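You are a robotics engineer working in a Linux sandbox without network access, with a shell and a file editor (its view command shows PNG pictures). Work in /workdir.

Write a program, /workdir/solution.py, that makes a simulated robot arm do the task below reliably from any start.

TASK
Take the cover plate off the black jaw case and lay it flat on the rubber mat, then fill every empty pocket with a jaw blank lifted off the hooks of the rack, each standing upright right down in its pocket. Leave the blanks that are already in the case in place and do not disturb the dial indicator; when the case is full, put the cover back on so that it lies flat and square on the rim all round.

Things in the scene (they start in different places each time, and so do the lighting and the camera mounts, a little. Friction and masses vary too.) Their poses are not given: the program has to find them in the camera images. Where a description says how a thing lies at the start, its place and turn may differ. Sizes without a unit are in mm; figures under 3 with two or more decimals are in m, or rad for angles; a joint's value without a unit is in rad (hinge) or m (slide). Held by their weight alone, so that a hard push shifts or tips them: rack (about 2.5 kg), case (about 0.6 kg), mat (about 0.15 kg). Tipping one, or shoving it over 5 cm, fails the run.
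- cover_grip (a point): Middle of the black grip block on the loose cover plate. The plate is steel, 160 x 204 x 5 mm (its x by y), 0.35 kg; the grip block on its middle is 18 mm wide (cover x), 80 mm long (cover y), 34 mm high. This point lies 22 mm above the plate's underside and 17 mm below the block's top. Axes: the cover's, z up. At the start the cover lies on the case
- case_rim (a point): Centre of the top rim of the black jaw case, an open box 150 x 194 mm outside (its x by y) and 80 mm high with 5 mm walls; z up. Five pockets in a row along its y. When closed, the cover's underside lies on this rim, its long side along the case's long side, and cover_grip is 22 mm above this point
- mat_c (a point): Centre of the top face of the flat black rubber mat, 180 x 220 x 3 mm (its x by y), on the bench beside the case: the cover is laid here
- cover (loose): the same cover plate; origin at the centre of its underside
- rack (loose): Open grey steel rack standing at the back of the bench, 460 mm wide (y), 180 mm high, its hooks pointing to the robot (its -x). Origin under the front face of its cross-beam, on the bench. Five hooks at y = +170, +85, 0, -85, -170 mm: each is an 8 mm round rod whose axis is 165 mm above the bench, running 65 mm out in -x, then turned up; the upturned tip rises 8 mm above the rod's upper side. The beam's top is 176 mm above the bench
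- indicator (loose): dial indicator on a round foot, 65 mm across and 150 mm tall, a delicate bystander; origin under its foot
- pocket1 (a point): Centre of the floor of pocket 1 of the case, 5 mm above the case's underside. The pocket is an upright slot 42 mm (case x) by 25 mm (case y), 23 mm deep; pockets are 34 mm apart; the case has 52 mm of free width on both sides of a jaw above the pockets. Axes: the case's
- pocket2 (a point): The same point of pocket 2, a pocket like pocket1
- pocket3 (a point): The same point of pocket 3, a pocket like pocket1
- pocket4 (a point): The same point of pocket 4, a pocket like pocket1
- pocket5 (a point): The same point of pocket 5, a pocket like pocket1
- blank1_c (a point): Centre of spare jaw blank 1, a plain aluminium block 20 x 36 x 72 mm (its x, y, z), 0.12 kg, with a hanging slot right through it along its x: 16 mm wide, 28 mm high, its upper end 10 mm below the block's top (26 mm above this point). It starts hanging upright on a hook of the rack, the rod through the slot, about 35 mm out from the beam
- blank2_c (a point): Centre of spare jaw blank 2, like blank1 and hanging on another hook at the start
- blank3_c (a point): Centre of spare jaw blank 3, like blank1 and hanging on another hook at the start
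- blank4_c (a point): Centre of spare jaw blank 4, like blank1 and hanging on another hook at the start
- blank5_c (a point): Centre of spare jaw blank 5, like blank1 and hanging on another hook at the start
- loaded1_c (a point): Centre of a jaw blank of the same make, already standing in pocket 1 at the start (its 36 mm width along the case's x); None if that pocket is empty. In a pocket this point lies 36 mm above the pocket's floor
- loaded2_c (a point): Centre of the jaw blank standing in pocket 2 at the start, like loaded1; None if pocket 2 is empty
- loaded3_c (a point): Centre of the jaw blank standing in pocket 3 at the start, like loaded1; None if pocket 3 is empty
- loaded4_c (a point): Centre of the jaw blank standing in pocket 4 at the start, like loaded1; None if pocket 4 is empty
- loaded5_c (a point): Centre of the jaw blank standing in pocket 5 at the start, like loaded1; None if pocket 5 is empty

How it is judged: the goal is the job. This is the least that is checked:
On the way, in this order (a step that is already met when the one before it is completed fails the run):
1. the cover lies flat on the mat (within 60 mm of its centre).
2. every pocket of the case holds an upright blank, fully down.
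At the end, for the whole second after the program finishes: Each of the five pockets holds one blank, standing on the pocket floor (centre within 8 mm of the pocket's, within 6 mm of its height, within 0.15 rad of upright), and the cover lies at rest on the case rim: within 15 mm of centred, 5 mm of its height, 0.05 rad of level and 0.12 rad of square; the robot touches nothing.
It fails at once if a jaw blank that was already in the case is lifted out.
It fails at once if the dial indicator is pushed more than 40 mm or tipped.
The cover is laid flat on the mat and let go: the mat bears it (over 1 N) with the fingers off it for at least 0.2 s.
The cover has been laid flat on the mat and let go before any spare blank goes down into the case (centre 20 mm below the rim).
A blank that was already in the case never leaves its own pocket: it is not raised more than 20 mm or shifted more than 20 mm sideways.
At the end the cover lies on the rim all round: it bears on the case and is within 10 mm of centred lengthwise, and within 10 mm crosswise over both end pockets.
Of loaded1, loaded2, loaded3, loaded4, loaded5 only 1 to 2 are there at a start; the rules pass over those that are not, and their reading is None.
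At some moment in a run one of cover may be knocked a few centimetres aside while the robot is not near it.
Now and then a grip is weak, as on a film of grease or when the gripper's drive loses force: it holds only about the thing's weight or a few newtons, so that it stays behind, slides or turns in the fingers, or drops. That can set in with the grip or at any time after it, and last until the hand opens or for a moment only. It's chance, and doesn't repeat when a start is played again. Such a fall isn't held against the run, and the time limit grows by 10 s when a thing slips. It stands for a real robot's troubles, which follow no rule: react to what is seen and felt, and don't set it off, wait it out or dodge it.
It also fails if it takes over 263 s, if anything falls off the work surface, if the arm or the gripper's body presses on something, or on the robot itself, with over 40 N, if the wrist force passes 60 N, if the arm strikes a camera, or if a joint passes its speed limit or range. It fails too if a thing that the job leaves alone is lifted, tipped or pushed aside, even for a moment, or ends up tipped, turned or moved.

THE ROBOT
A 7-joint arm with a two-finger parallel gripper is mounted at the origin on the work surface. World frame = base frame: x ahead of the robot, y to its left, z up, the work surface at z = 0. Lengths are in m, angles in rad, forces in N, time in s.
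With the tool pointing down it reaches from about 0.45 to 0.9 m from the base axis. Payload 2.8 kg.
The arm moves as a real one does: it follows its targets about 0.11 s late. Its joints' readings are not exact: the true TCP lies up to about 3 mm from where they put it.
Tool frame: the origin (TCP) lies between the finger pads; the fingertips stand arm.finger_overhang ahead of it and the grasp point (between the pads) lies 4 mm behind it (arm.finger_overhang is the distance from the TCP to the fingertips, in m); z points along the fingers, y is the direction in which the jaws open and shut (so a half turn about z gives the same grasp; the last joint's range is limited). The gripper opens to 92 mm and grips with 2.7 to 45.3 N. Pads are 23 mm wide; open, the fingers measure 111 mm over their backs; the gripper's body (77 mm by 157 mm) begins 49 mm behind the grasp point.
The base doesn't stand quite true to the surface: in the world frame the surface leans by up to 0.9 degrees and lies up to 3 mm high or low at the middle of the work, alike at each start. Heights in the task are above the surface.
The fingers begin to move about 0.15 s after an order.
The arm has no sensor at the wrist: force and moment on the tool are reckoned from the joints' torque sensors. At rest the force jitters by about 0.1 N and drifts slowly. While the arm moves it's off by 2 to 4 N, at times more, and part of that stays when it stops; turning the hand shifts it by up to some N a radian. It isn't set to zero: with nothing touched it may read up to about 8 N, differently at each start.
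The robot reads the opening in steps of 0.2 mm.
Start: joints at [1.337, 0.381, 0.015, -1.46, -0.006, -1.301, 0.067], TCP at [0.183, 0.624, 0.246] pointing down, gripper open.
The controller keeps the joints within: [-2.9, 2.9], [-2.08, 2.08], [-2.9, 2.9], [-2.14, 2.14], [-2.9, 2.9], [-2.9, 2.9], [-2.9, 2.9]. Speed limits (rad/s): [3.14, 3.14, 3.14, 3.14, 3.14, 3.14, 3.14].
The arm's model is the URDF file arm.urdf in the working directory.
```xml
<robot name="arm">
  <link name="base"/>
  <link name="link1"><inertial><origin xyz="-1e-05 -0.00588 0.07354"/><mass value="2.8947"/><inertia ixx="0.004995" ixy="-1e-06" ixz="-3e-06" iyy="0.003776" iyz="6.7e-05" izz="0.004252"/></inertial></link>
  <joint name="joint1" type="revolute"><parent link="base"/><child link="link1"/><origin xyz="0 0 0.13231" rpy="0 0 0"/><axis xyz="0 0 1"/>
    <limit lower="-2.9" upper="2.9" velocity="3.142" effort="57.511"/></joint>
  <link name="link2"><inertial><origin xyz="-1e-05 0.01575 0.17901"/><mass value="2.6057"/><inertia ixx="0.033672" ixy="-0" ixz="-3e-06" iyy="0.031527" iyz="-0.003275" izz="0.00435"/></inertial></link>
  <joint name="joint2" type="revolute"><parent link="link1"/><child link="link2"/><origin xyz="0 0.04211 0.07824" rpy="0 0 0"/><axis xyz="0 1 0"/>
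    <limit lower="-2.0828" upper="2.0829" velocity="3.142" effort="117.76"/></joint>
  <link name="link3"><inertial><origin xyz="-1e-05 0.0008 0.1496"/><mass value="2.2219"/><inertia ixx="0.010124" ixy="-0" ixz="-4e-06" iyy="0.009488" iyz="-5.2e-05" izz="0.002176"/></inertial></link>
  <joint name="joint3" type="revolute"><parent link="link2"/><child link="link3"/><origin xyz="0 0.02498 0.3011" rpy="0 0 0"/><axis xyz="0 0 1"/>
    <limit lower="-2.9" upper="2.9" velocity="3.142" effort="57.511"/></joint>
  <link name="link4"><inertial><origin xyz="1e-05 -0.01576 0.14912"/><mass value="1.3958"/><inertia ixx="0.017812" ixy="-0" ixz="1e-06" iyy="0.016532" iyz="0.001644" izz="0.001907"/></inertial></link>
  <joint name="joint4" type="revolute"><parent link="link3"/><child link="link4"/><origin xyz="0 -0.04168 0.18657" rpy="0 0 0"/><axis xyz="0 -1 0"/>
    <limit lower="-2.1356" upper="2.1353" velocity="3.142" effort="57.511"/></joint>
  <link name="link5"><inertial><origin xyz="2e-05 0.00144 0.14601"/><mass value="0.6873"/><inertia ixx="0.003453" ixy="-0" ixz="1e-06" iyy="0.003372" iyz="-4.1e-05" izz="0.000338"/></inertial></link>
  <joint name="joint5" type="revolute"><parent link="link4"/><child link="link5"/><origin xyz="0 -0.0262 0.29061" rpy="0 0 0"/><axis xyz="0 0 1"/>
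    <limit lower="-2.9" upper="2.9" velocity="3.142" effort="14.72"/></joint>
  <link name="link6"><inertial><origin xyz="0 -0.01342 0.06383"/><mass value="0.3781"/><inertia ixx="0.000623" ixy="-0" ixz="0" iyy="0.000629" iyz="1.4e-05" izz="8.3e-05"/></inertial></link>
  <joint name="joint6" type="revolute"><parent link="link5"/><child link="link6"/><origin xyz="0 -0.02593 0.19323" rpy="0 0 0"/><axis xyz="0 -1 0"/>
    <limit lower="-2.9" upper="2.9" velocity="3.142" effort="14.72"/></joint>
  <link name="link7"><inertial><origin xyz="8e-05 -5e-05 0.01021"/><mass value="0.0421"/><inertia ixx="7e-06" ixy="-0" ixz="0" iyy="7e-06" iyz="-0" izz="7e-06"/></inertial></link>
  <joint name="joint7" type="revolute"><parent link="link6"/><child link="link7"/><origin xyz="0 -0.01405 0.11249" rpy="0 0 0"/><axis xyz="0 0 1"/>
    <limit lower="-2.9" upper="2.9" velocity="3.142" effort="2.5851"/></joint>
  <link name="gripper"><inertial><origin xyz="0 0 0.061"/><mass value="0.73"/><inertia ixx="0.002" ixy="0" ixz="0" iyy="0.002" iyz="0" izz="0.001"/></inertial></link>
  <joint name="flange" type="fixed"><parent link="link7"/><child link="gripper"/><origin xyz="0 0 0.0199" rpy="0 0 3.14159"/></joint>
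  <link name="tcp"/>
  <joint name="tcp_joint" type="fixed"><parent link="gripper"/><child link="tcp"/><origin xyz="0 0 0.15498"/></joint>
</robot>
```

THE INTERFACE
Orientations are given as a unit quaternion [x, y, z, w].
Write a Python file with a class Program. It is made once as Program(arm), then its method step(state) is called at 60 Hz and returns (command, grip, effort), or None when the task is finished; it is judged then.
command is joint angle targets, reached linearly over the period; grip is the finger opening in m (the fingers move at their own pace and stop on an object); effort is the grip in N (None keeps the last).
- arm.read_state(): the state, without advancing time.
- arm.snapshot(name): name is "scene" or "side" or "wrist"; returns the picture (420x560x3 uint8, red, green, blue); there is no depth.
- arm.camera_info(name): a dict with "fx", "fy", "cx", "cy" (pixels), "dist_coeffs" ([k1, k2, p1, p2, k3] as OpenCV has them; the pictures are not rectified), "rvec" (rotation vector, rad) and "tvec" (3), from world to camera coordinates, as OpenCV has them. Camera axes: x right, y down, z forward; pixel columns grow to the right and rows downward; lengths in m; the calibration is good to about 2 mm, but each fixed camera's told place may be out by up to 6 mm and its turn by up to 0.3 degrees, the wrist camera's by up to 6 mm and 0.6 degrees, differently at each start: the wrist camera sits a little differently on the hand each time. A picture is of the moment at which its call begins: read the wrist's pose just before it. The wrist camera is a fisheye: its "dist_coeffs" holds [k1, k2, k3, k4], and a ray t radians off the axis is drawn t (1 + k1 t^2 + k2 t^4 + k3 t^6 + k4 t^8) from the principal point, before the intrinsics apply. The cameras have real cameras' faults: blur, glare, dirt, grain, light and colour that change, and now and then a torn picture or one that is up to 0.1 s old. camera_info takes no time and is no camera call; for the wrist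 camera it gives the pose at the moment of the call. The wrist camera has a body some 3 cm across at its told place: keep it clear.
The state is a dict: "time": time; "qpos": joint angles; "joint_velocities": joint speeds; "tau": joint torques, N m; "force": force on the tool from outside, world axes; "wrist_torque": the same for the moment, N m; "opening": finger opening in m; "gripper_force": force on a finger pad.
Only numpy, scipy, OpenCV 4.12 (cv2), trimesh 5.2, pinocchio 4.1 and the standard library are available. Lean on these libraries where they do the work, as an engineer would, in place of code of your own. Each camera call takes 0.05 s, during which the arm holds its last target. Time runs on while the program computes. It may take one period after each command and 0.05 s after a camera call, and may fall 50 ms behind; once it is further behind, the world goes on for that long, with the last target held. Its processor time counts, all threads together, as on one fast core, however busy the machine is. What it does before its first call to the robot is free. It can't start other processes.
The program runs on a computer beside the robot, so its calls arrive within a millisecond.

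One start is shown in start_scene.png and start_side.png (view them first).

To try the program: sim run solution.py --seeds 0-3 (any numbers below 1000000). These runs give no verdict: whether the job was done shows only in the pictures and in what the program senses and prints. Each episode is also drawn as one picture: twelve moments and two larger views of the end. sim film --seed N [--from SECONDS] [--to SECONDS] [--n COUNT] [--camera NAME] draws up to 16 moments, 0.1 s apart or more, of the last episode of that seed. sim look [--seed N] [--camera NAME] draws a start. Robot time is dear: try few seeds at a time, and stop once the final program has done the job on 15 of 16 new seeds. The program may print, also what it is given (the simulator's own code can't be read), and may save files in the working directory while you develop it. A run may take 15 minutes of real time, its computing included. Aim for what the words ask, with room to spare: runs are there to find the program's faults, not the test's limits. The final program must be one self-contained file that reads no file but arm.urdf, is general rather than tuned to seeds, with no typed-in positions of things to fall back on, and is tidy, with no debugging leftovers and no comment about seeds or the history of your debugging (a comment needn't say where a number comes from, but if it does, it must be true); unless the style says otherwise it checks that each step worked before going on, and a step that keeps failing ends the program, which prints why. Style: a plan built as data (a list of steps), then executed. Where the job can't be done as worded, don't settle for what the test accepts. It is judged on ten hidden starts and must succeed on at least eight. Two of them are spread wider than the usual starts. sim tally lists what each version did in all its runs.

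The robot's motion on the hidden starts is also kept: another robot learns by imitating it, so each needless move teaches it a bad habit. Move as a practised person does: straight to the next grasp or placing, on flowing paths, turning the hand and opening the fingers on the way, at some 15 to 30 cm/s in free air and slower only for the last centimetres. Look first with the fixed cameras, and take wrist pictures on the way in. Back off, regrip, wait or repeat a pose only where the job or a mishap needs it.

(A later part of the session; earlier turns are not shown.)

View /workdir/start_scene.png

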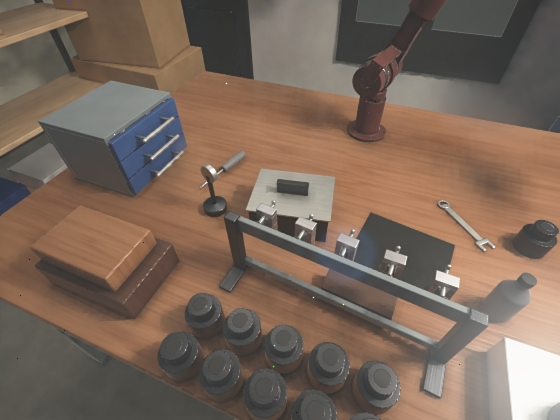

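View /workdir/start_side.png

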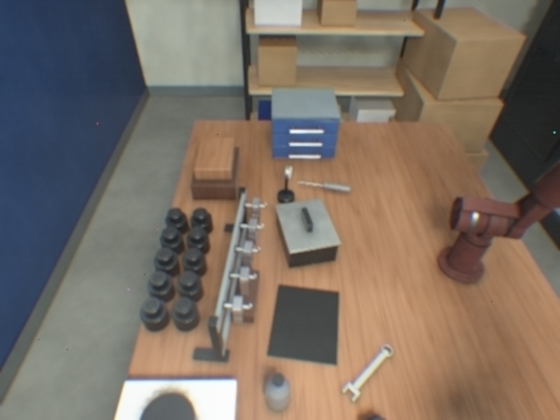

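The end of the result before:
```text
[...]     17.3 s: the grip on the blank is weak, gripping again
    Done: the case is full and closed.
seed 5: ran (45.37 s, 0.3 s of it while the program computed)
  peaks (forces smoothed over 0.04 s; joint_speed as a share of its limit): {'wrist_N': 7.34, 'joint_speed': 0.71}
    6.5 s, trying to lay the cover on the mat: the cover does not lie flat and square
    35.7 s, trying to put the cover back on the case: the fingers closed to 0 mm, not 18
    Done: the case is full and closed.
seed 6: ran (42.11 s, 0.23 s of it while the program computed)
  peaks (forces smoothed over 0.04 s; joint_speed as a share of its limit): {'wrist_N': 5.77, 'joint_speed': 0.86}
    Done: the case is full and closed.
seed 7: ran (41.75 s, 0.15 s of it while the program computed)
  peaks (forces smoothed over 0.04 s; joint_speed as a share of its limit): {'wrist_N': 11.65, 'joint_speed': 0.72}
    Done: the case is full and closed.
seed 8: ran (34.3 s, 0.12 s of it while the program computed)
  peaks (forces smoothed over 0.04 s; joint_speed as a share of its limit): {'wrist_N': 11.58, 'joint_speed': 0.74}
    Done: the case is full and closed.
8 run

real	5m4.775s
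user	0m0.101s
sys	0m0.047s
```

```bash
cd /workdir; python3 dev/view.py 2 32 42; python3 dev/view.py 5 2 13;  python3 dev/plot.py data/r2.pkl 31 44; cp pics/v5.png pics/v5a.png; python3 dev/view.py 5 32 42
```

View /workdir/pics/v2.png

View /workdir/pics/plot.png

View /workdir/pics/v5a.png

View /workdir/pics/v5.png

```text
(35.7167, 'search', 1.6201398372650146, array([ 458. , -212.8,  -13. ,    0.9,   -0.3,   -7.3]))
(37.6833, 'search', 2.646923065185547, array([ 448.8, -211. ,    2.6,    0.4,   -0.4,   -5.7]))
(37.6833, 'search', 1.6881191730499268, array([448.3,  56.9,  81.1,   0.4,  -0.4, -11.5]))
30 33.10 wrist reach_for_cover [ 446.7 -217.2  113.2   -0.6   -0.3   82.6] gf 0
      cover   q=0.86 d [ 0.1 -0.1  0.  -0.5  0.  -0. ] local [-103.6 -215.3    2.3   -0.4    0.2   -7.1]
      hand    q=0.77 d [ 0.2  0.   0.1 -0.1 -0.1  0. ] local [ 446.7 -217.   113.1  179.3   -0.2   82.6]
31 33.98 wrist grip [ 446.5 -214.9   22.1   -0.3   -0.1   83. ] gf 40
      cover   q=0.74 d [-0.   0.  -0.1  0.3  0.  -0.1] local [  -0.5   -0.    19.2 -179.8   -0.    90.1]
32 34.40 wrist move_cover [ 445.2 -216.1   33.7   -0.3    0.    82.7] gf 8
      cover   q=0.53 d [-0.9 -0.6  1.   0.2  0.3  0. ] local [  -1.1   -0.9   18.2 -179.7   -0.3   90. ]
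      cover   q=0.73 d [  0.1   1.3 -11.9   0.7  -0.   -0.1] local [   0.9    0.    31.  -179.1    0.    90.1]
      cover   q=0.73 d [-0. -0. -0.  0. -0. -0.] local [   0.9    0.    31.1 -179.1    0.    90.1]
33 35.72 wrist move_cover [ 447.7 -215.9   17.8   -0.6    0.1   82.8] gf 0
      cover   q=0.48 d [ 8.7  3.1 -0.3 -0.6 -0.3 -0.1] local [ -95.5 -213.2  -14.     0.    -0.1   -7.4]
      cover   q=0.47 d [ 6.2 -0.1 -5.4 -0.1  1.2  0.1] local [ -86.1 -213.6  -19.2    0.5    1.4   -7.2]
34 37.68 scene move_cover [ 450.1 -213.   208.7    0.3   -0.5   83.6] gf 0
      cover   q=0.57 d [-0.8 -0.3 -1.7  0.2 -0.3 -1.2] local [-101.9 -211.2    1.3    0.2   -0.3   -6.9]
35 37.73 side move_cover [ 449.9 -213.   209.4    0.3   -0.5   83.6] gf 0
      cover   q=0.35 d [ 1.1  1.1 -1.6 -0.   0.  -0. ] local [-100.4 -210.2    0.8    0.1   -0.2   -6.9]
36 37.78 wrist move_cover [ 449.8 -212.9  209.5    0.4   -0.5   83.6] gf 0
      cover   q=0.88 d [-2.2 -4.9  0.6 -0.4  0.1 -0.4] local [-103.9 -215.3    2.8   -0.3   -0.    -7.4]
37 38.66 wrist reach_for_cover [ 446.5 -214.2  113.7   -0.5   -0.4   82.9] gf 0
      cover   q=0.85 d [-0.3 -0.3  1.1 -0.5  0.1 -0. ] local [-104.  -215.2    3.5   -0.6    0.    -7.4]
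      hand    q=0.77 d [ 0.1  0.   0.1 -0.1 -0.1  0. ] local [ 446.5 -214.   112.4  179.4   -0.3   82.9]
38 39.54 wrist grip [ 446.  -214.9   21.1   -0.4   -0.    82.7] gf 40
      cover   q=0.72 d [-0.1  0.   0.9  0.2  0.1 -0.1] local [  -0.3   -0.1   18.3 -179.8   -0.1   90.1]
39 39.96 wrist move_cover [ 442.9 -215.8   31.6   -0.2    0.    82.3] gf 40
      cover   q=0.70 d [ 0.   0.2  0.1  0.1  0.  -0. ] local [  -0.2   -0.    18.5 -179.8   -0.    90.1]
      cover   q=0.69 d [ 0.   0.1 -0.1  0.3  0.  -0. ] local [  -0.2   -0.    18.6 -179.6   -0.    90.1]
      cover   q=0.70 d [ 0.1  0.1  0.   0.2  0.  -0. ] local [  -0.2   -0.    18.5 -179.7   -0.1   90.1]
40 41.42 wrist move_cover [445.1   6.2 138.   -0.5  -0.3  80.1] gf 40
      cover   q=0.56 d [ 0.   0.8  0.2  0.2  0.  -0. ] local [   0.5   -0.    18.4 -179.6   -0.1   90.1]
      cover   q=0.57 d [ 0.   0.9  0.1  0.3  0.  -0. ] local [   0.6   -0.    18.4 -179.5   -0.1   90.1]
      cover   q=0.55 d [-0.   0.7  0.2  0.2  0.  -0. ] local [   0.5   -0.1   18.3 -179.6   -0.1   90.1]
(8.0667, 'search', 2.580960273742676, array([ 471.5, -269.1,    4. ,   -0.1,   -0.2,   11.5]))
(8.0667, 'search', 1.6069728136062622, array([473.8,  24.1,  80.8,  -0.1,  -0.2,  -0. ]))
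(12.1833, 'pockets', 'scene', [2.33, -0.98, 1.52, -0.87, -0.95])
(12.1833, 'pockets', 'side', [0.38, 0.1, 0.29, -0.53, -0.88])
 3 2.92 wrist reach_for_cover [454.8  47.1 177.3  -0.2  -0.1  89.3] gf 0
      cover   q=0.63 d [-2.1 -2.5 -0.1 -0.  -0.4 -0.5] local [-86.4  21.   79.9  -0.   -0.3  -0.9]
      hand    q=0.77 d [ 0.2  0.   0.2  0.1 -0.2  0. ] local [454.4  48.3 177.3 179.9   0.   89.3]
 4 3.80 wrist grip [463.6  21.9  99.9  -0.3  -0.1  89.1] gf 40
      cover   q=0.65 d [-0.1 -1.2 -0.   0.2 -0.1  0.1] local [  -1.4   -0.    19.7 -179.8    0.1   89.9]
 5 4.22 wrist move_cover [458.3  21.4 108.4   0.6  -0.1  89.1] gf 40
      cover   q=0.64 d [-0.  -0.   0.1  0.   0.   0. ] local [  -1.3   -0.    19.7 -179.8    0.    89.9]
      cover   q=0.64 d [-0.  -0.   0.   0.1 -0.   0. ] local [  -1.3   -0.    19.7 -179.8    0.    89.9]
      cover   q=0.64 d [-0.  -0.   0.   0.1 -0.   0. ] local [  -1.3   -0.    19.7 -179.8    0.    89.9]
 6 5.73 wrist move_cover [ 472.1 -265.8   89.2   -0.5    0.2  100.3] gf 40
      cover   q=0.64 d [-0.   0.2  0.1  0.   0.   0. ] local [  -1.2   -0.    19.6 -179.8   -0.    89.9]
      cover   q=0.65 d [-0.   0.2  0.1  0.1  0.   0. ] local [  -1.2   -0.    19.6 -179.8   -0.    89.9]
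      cover   q=0.65 d [-0.   0.2  0.1  0.   0.   0. ] local [  -1.2   -0.    19.6 -179.8   -0.    89.9]
 7 6.52 wrist move_cover [ 470.1 -267.4   28.4   -0.2    0.2  100. ] gf 0
      cover   q=0.72 d [ 0.8  1.7  4.7  0.8 -0.2 -0.5] local [ -79.4 -266.5   14.6    0.6   -0.1    9.7]
 8 8.07 scene move_cover [ 469.4 -267.8  208.9   -0.2    0.2  100. ] gf 0
      cover   q=0.54 d [-1.   1.6  0.7 -0.   0.6  0.3] local [ -79.8 -267.7    3.7   -0.     0.6   11.8]
 9 8.12 side move_cover [ 469.5 -267.6  209.5   -0.2    0.2  100. ] gf 0
      cover   q=0.41 d [ 1.5 -0.3  0.1 -0.1  0.2 -0.1] local [ -77.8 -268.2    3.3   -0.1    0.5   11.6]
10 8.17 wrist move_cover [ 469.5 -267.5  209.6   -0.2    0.2  100. ] gf 0
      cover   q=0.78 d [-2.7 -2.1  1.9  0.   2.1 -1.4] local [ -80.8 -270.6    5.2   -0.1    2.6   10.2]
11 9.02 wrist reach_for_cover [ 474.7 -270.6  116.1    1.7    0.5  100.4] gf 0
      cover   q=0.80 d [ 0.   0.1  0.9 -0.2  1.2 -0.1] local [ -80.3 -270.     4.8   -0.2    2.8   10.2]
      hand    q=0.74 d [ 0.1  0.   0.2 -0.  -0.1 -0. ] local [ 474.7 -270.5  115.1 -178.4    0.6  100.4]
12 9.90 wrist grip [ 470.9 -269.8   25.8    2.6    0.3  100.3] gf 40
      cover   q=0.78 d [-0.3  0.2  0.5  0.2  0.4 -0.1] local [   0.3   -0.3   18.8 -179.8   -0.4   90.1]
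13 10.32 wrist move_cover [ 467.1 -267.9   35.4    3.    -0.1  100.1] gf 40
      cover   q=0.72 d [-0.1  0.1  0.3  0.1  0.1 -0.1] local [   0.4   -0.2   18.7 -179.7   -0.2   90.1]
      cover   q=0.72 d [-0.1  0.1  0.3  0.2  0.1 -0.1] local [   0.4   -0.3   18.7 -179.6   -0.2   90.1]
      cover   q=0.72 d [-0.1  0.1  0.3  0.2  0.1 -0.1] local [   0.4   -0.2   18.7 -179.7   -0.3   90.1]
14 11.25 wrist move_cover [ 470.  -268.2   92.6    0.2    0.4  100.2] gf 40
      cover   q=0.66 d [-0.   0.  -0.   0.   0.1  0. ] local [   0.4   -0.2   19.  -179.7   -0.3   90. ]
      cover   q=0.66 d [-0.   0.  -0.2  0.1  0.1  0. ] local [   0.4   -0.2   19.1 -179.6   -0.3   90. ]
      cover   q=0.66 d [-0.   0.  -0.1  0.1  0.2  0. ] local [   0.4   -0.2   19.  -179.7   -0.3   90. ]
15 12.18 wrist move_cover [ 470.1 -270.2   26.8    0.2    0.6   99.9] gf 0
      cover   q=0.73 d [-1.7 -1.  -1.5  0.5  1.1 -0.2] local [ -81.8 -271.6    4.5    0.2    1.2    9.8]
16 12.23 scene inspect_case [ 470.1 -270.1   26.6    0.2    0.6   99.9] gf 0
      case    q=0.56 d [-0.8 -1.3 -2.2  0.1 -0.4  1.4] local [-85.1  22.2  -2.2   0.1  -0.4   1.1]
17 12.28 side inspect_case [ 469.8 -270.3   26.9    0.2    0.6   99.9] gf 0
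      case    q=0.28 d [ 0.3 -4.2 -1.3  0.3 -0.1 -0. ] local [-84.3  18.4  -1.3   0.3  -0.1   1. ]
(34.1833, 'search', 1.6331820487976074, array([ 466.9, -263.6,    6.9,   -0. ,    1.5,    9.9]))
(37.4167, 'search', 2.287907600402832, array([ 608.8, -297.4,    4.9,    0. ,   -0. ,   22.9]))
(37.4167, 'search', 1.63507878780365, array([470. ,  20. ,  82.1,   0. ,  -0. ,  -0. ]))
33 34.18 wrist reach_for_cover [ 470.8 -272.2  115.9    1.3    0.1   99.5] gf 0
      cover   q=0.44 d [-2.7  6.7 -0.6 -0.2 -0.1  0. ] local [ -85.5 -265.3    4.7   -0.3    1.4    9.9]
      cover   q=0.49 d [-0.2 -2.7  7.6 -0.3 -0.7 -0.1] local [ -82.7 -266.2   12.9   -0.3    0.8    9.7]
      hand    q=0.63 d [ 0.3 -0.   0.1  0.  -0.1 -0. ] local [ 472.1 -271.4  109.2 -178.6    0.3   99.8]
34 37.42 scene move_cover [ 469.  -265.5  208.4    1.     0.2  100. ] gf 0
      cover   q=0.70 d [-0.8 -1.5  0.2 -0.   0.4 -0.3] local [  58.7 -299.1    3.2   -0.     0.4   22.6]
35 37.47 side move_cover [ 468.9 -265.5  209.1    1.     0.2  100. ] gf 0
      cover   q=0.38 d [-1.   0.9 -0.4  0.   0.1  0. ] local [  57.5 -298.3    2.7    0.     0.4   22.6]
36 37.52 wrist move_cover [ 468.8 -265.5  209.3    1.     0.2  100. ] gf 0
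      cover   q=0.69 d [-2.3 -2.3 -3.7  0.1  0.3 -0.6] local [  57.1 -301.7   -0.7    0.1    0.6   22.1]
37 38.72 wrist reach_for_cover [ 609.7 -302.3  111.5    0.3    0.1  112.1] gf 0
      cover   q=0.87 d [-0.2  0.4 -0.4  0.   0.4  0.2] local [  56.8 -301.1   -0.     0.1    0.9   22.3]
      hand    q=0.76 d [ 0.1  0.1  0.1 -0.  -0.1 -0. ] local [ 609.7 -302.1  111.9 -179.7    0.3  112.1]
38 39.60 wrist grip [ 607.3 -301.2   20.9    0.7   -0.1  112.3] gf 40
      cover   q=0.77 d [-0.1  0.1 -0.1  0.2  0.2  0. ] local [   0.4   -0.1   19.4 -179.8   -0.2   90. ]
39 40.02 wrist move_cover [ 603.4 -299.3   29.2    1.1   -0.7  112.2] gf 40
      cover   q=0.73 d [-0.1  0.2  0.1  0.1  0.1  0. ] local [   0.6   -0.1   19.3 -179.8   -0.1   90. ]
      cover   q=0.73 d [-0.1  0.2  0.1  0.2  0.1  0. ] local [   0.6   -0.1   19.3 -179.7   -0.1   90. ]
      cover   q=0.74 d [-0.1  0.2  0.1  0.1  0.1  0. ] local [   0.5   -0.1   19.3 -179.7   -0.2   90. ]
40 41.78 wrist move_cover [487.3 -20.5 139.4  -0.2  -0.1  93.6] gf 40
      cover   q=0.58 d [ 0.   0.4 -0.2  0.2 -0.  -0.1] local [   0.9   -0.    19.6 -179.6   -0.1   90. ]
      cover   q=0.60 d [ 0.1  0.4 -0.7  0.6 -0.  -0.1] local [   0.9   -0.    20.  -179.2   -0.1   90. ]
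      cover   q=0.58 d [ 0.   0.4 -0.3  0.3 -0.  -0.1] local [   0.8   -0.    19.7 -179.5   -0.    90. ]
```

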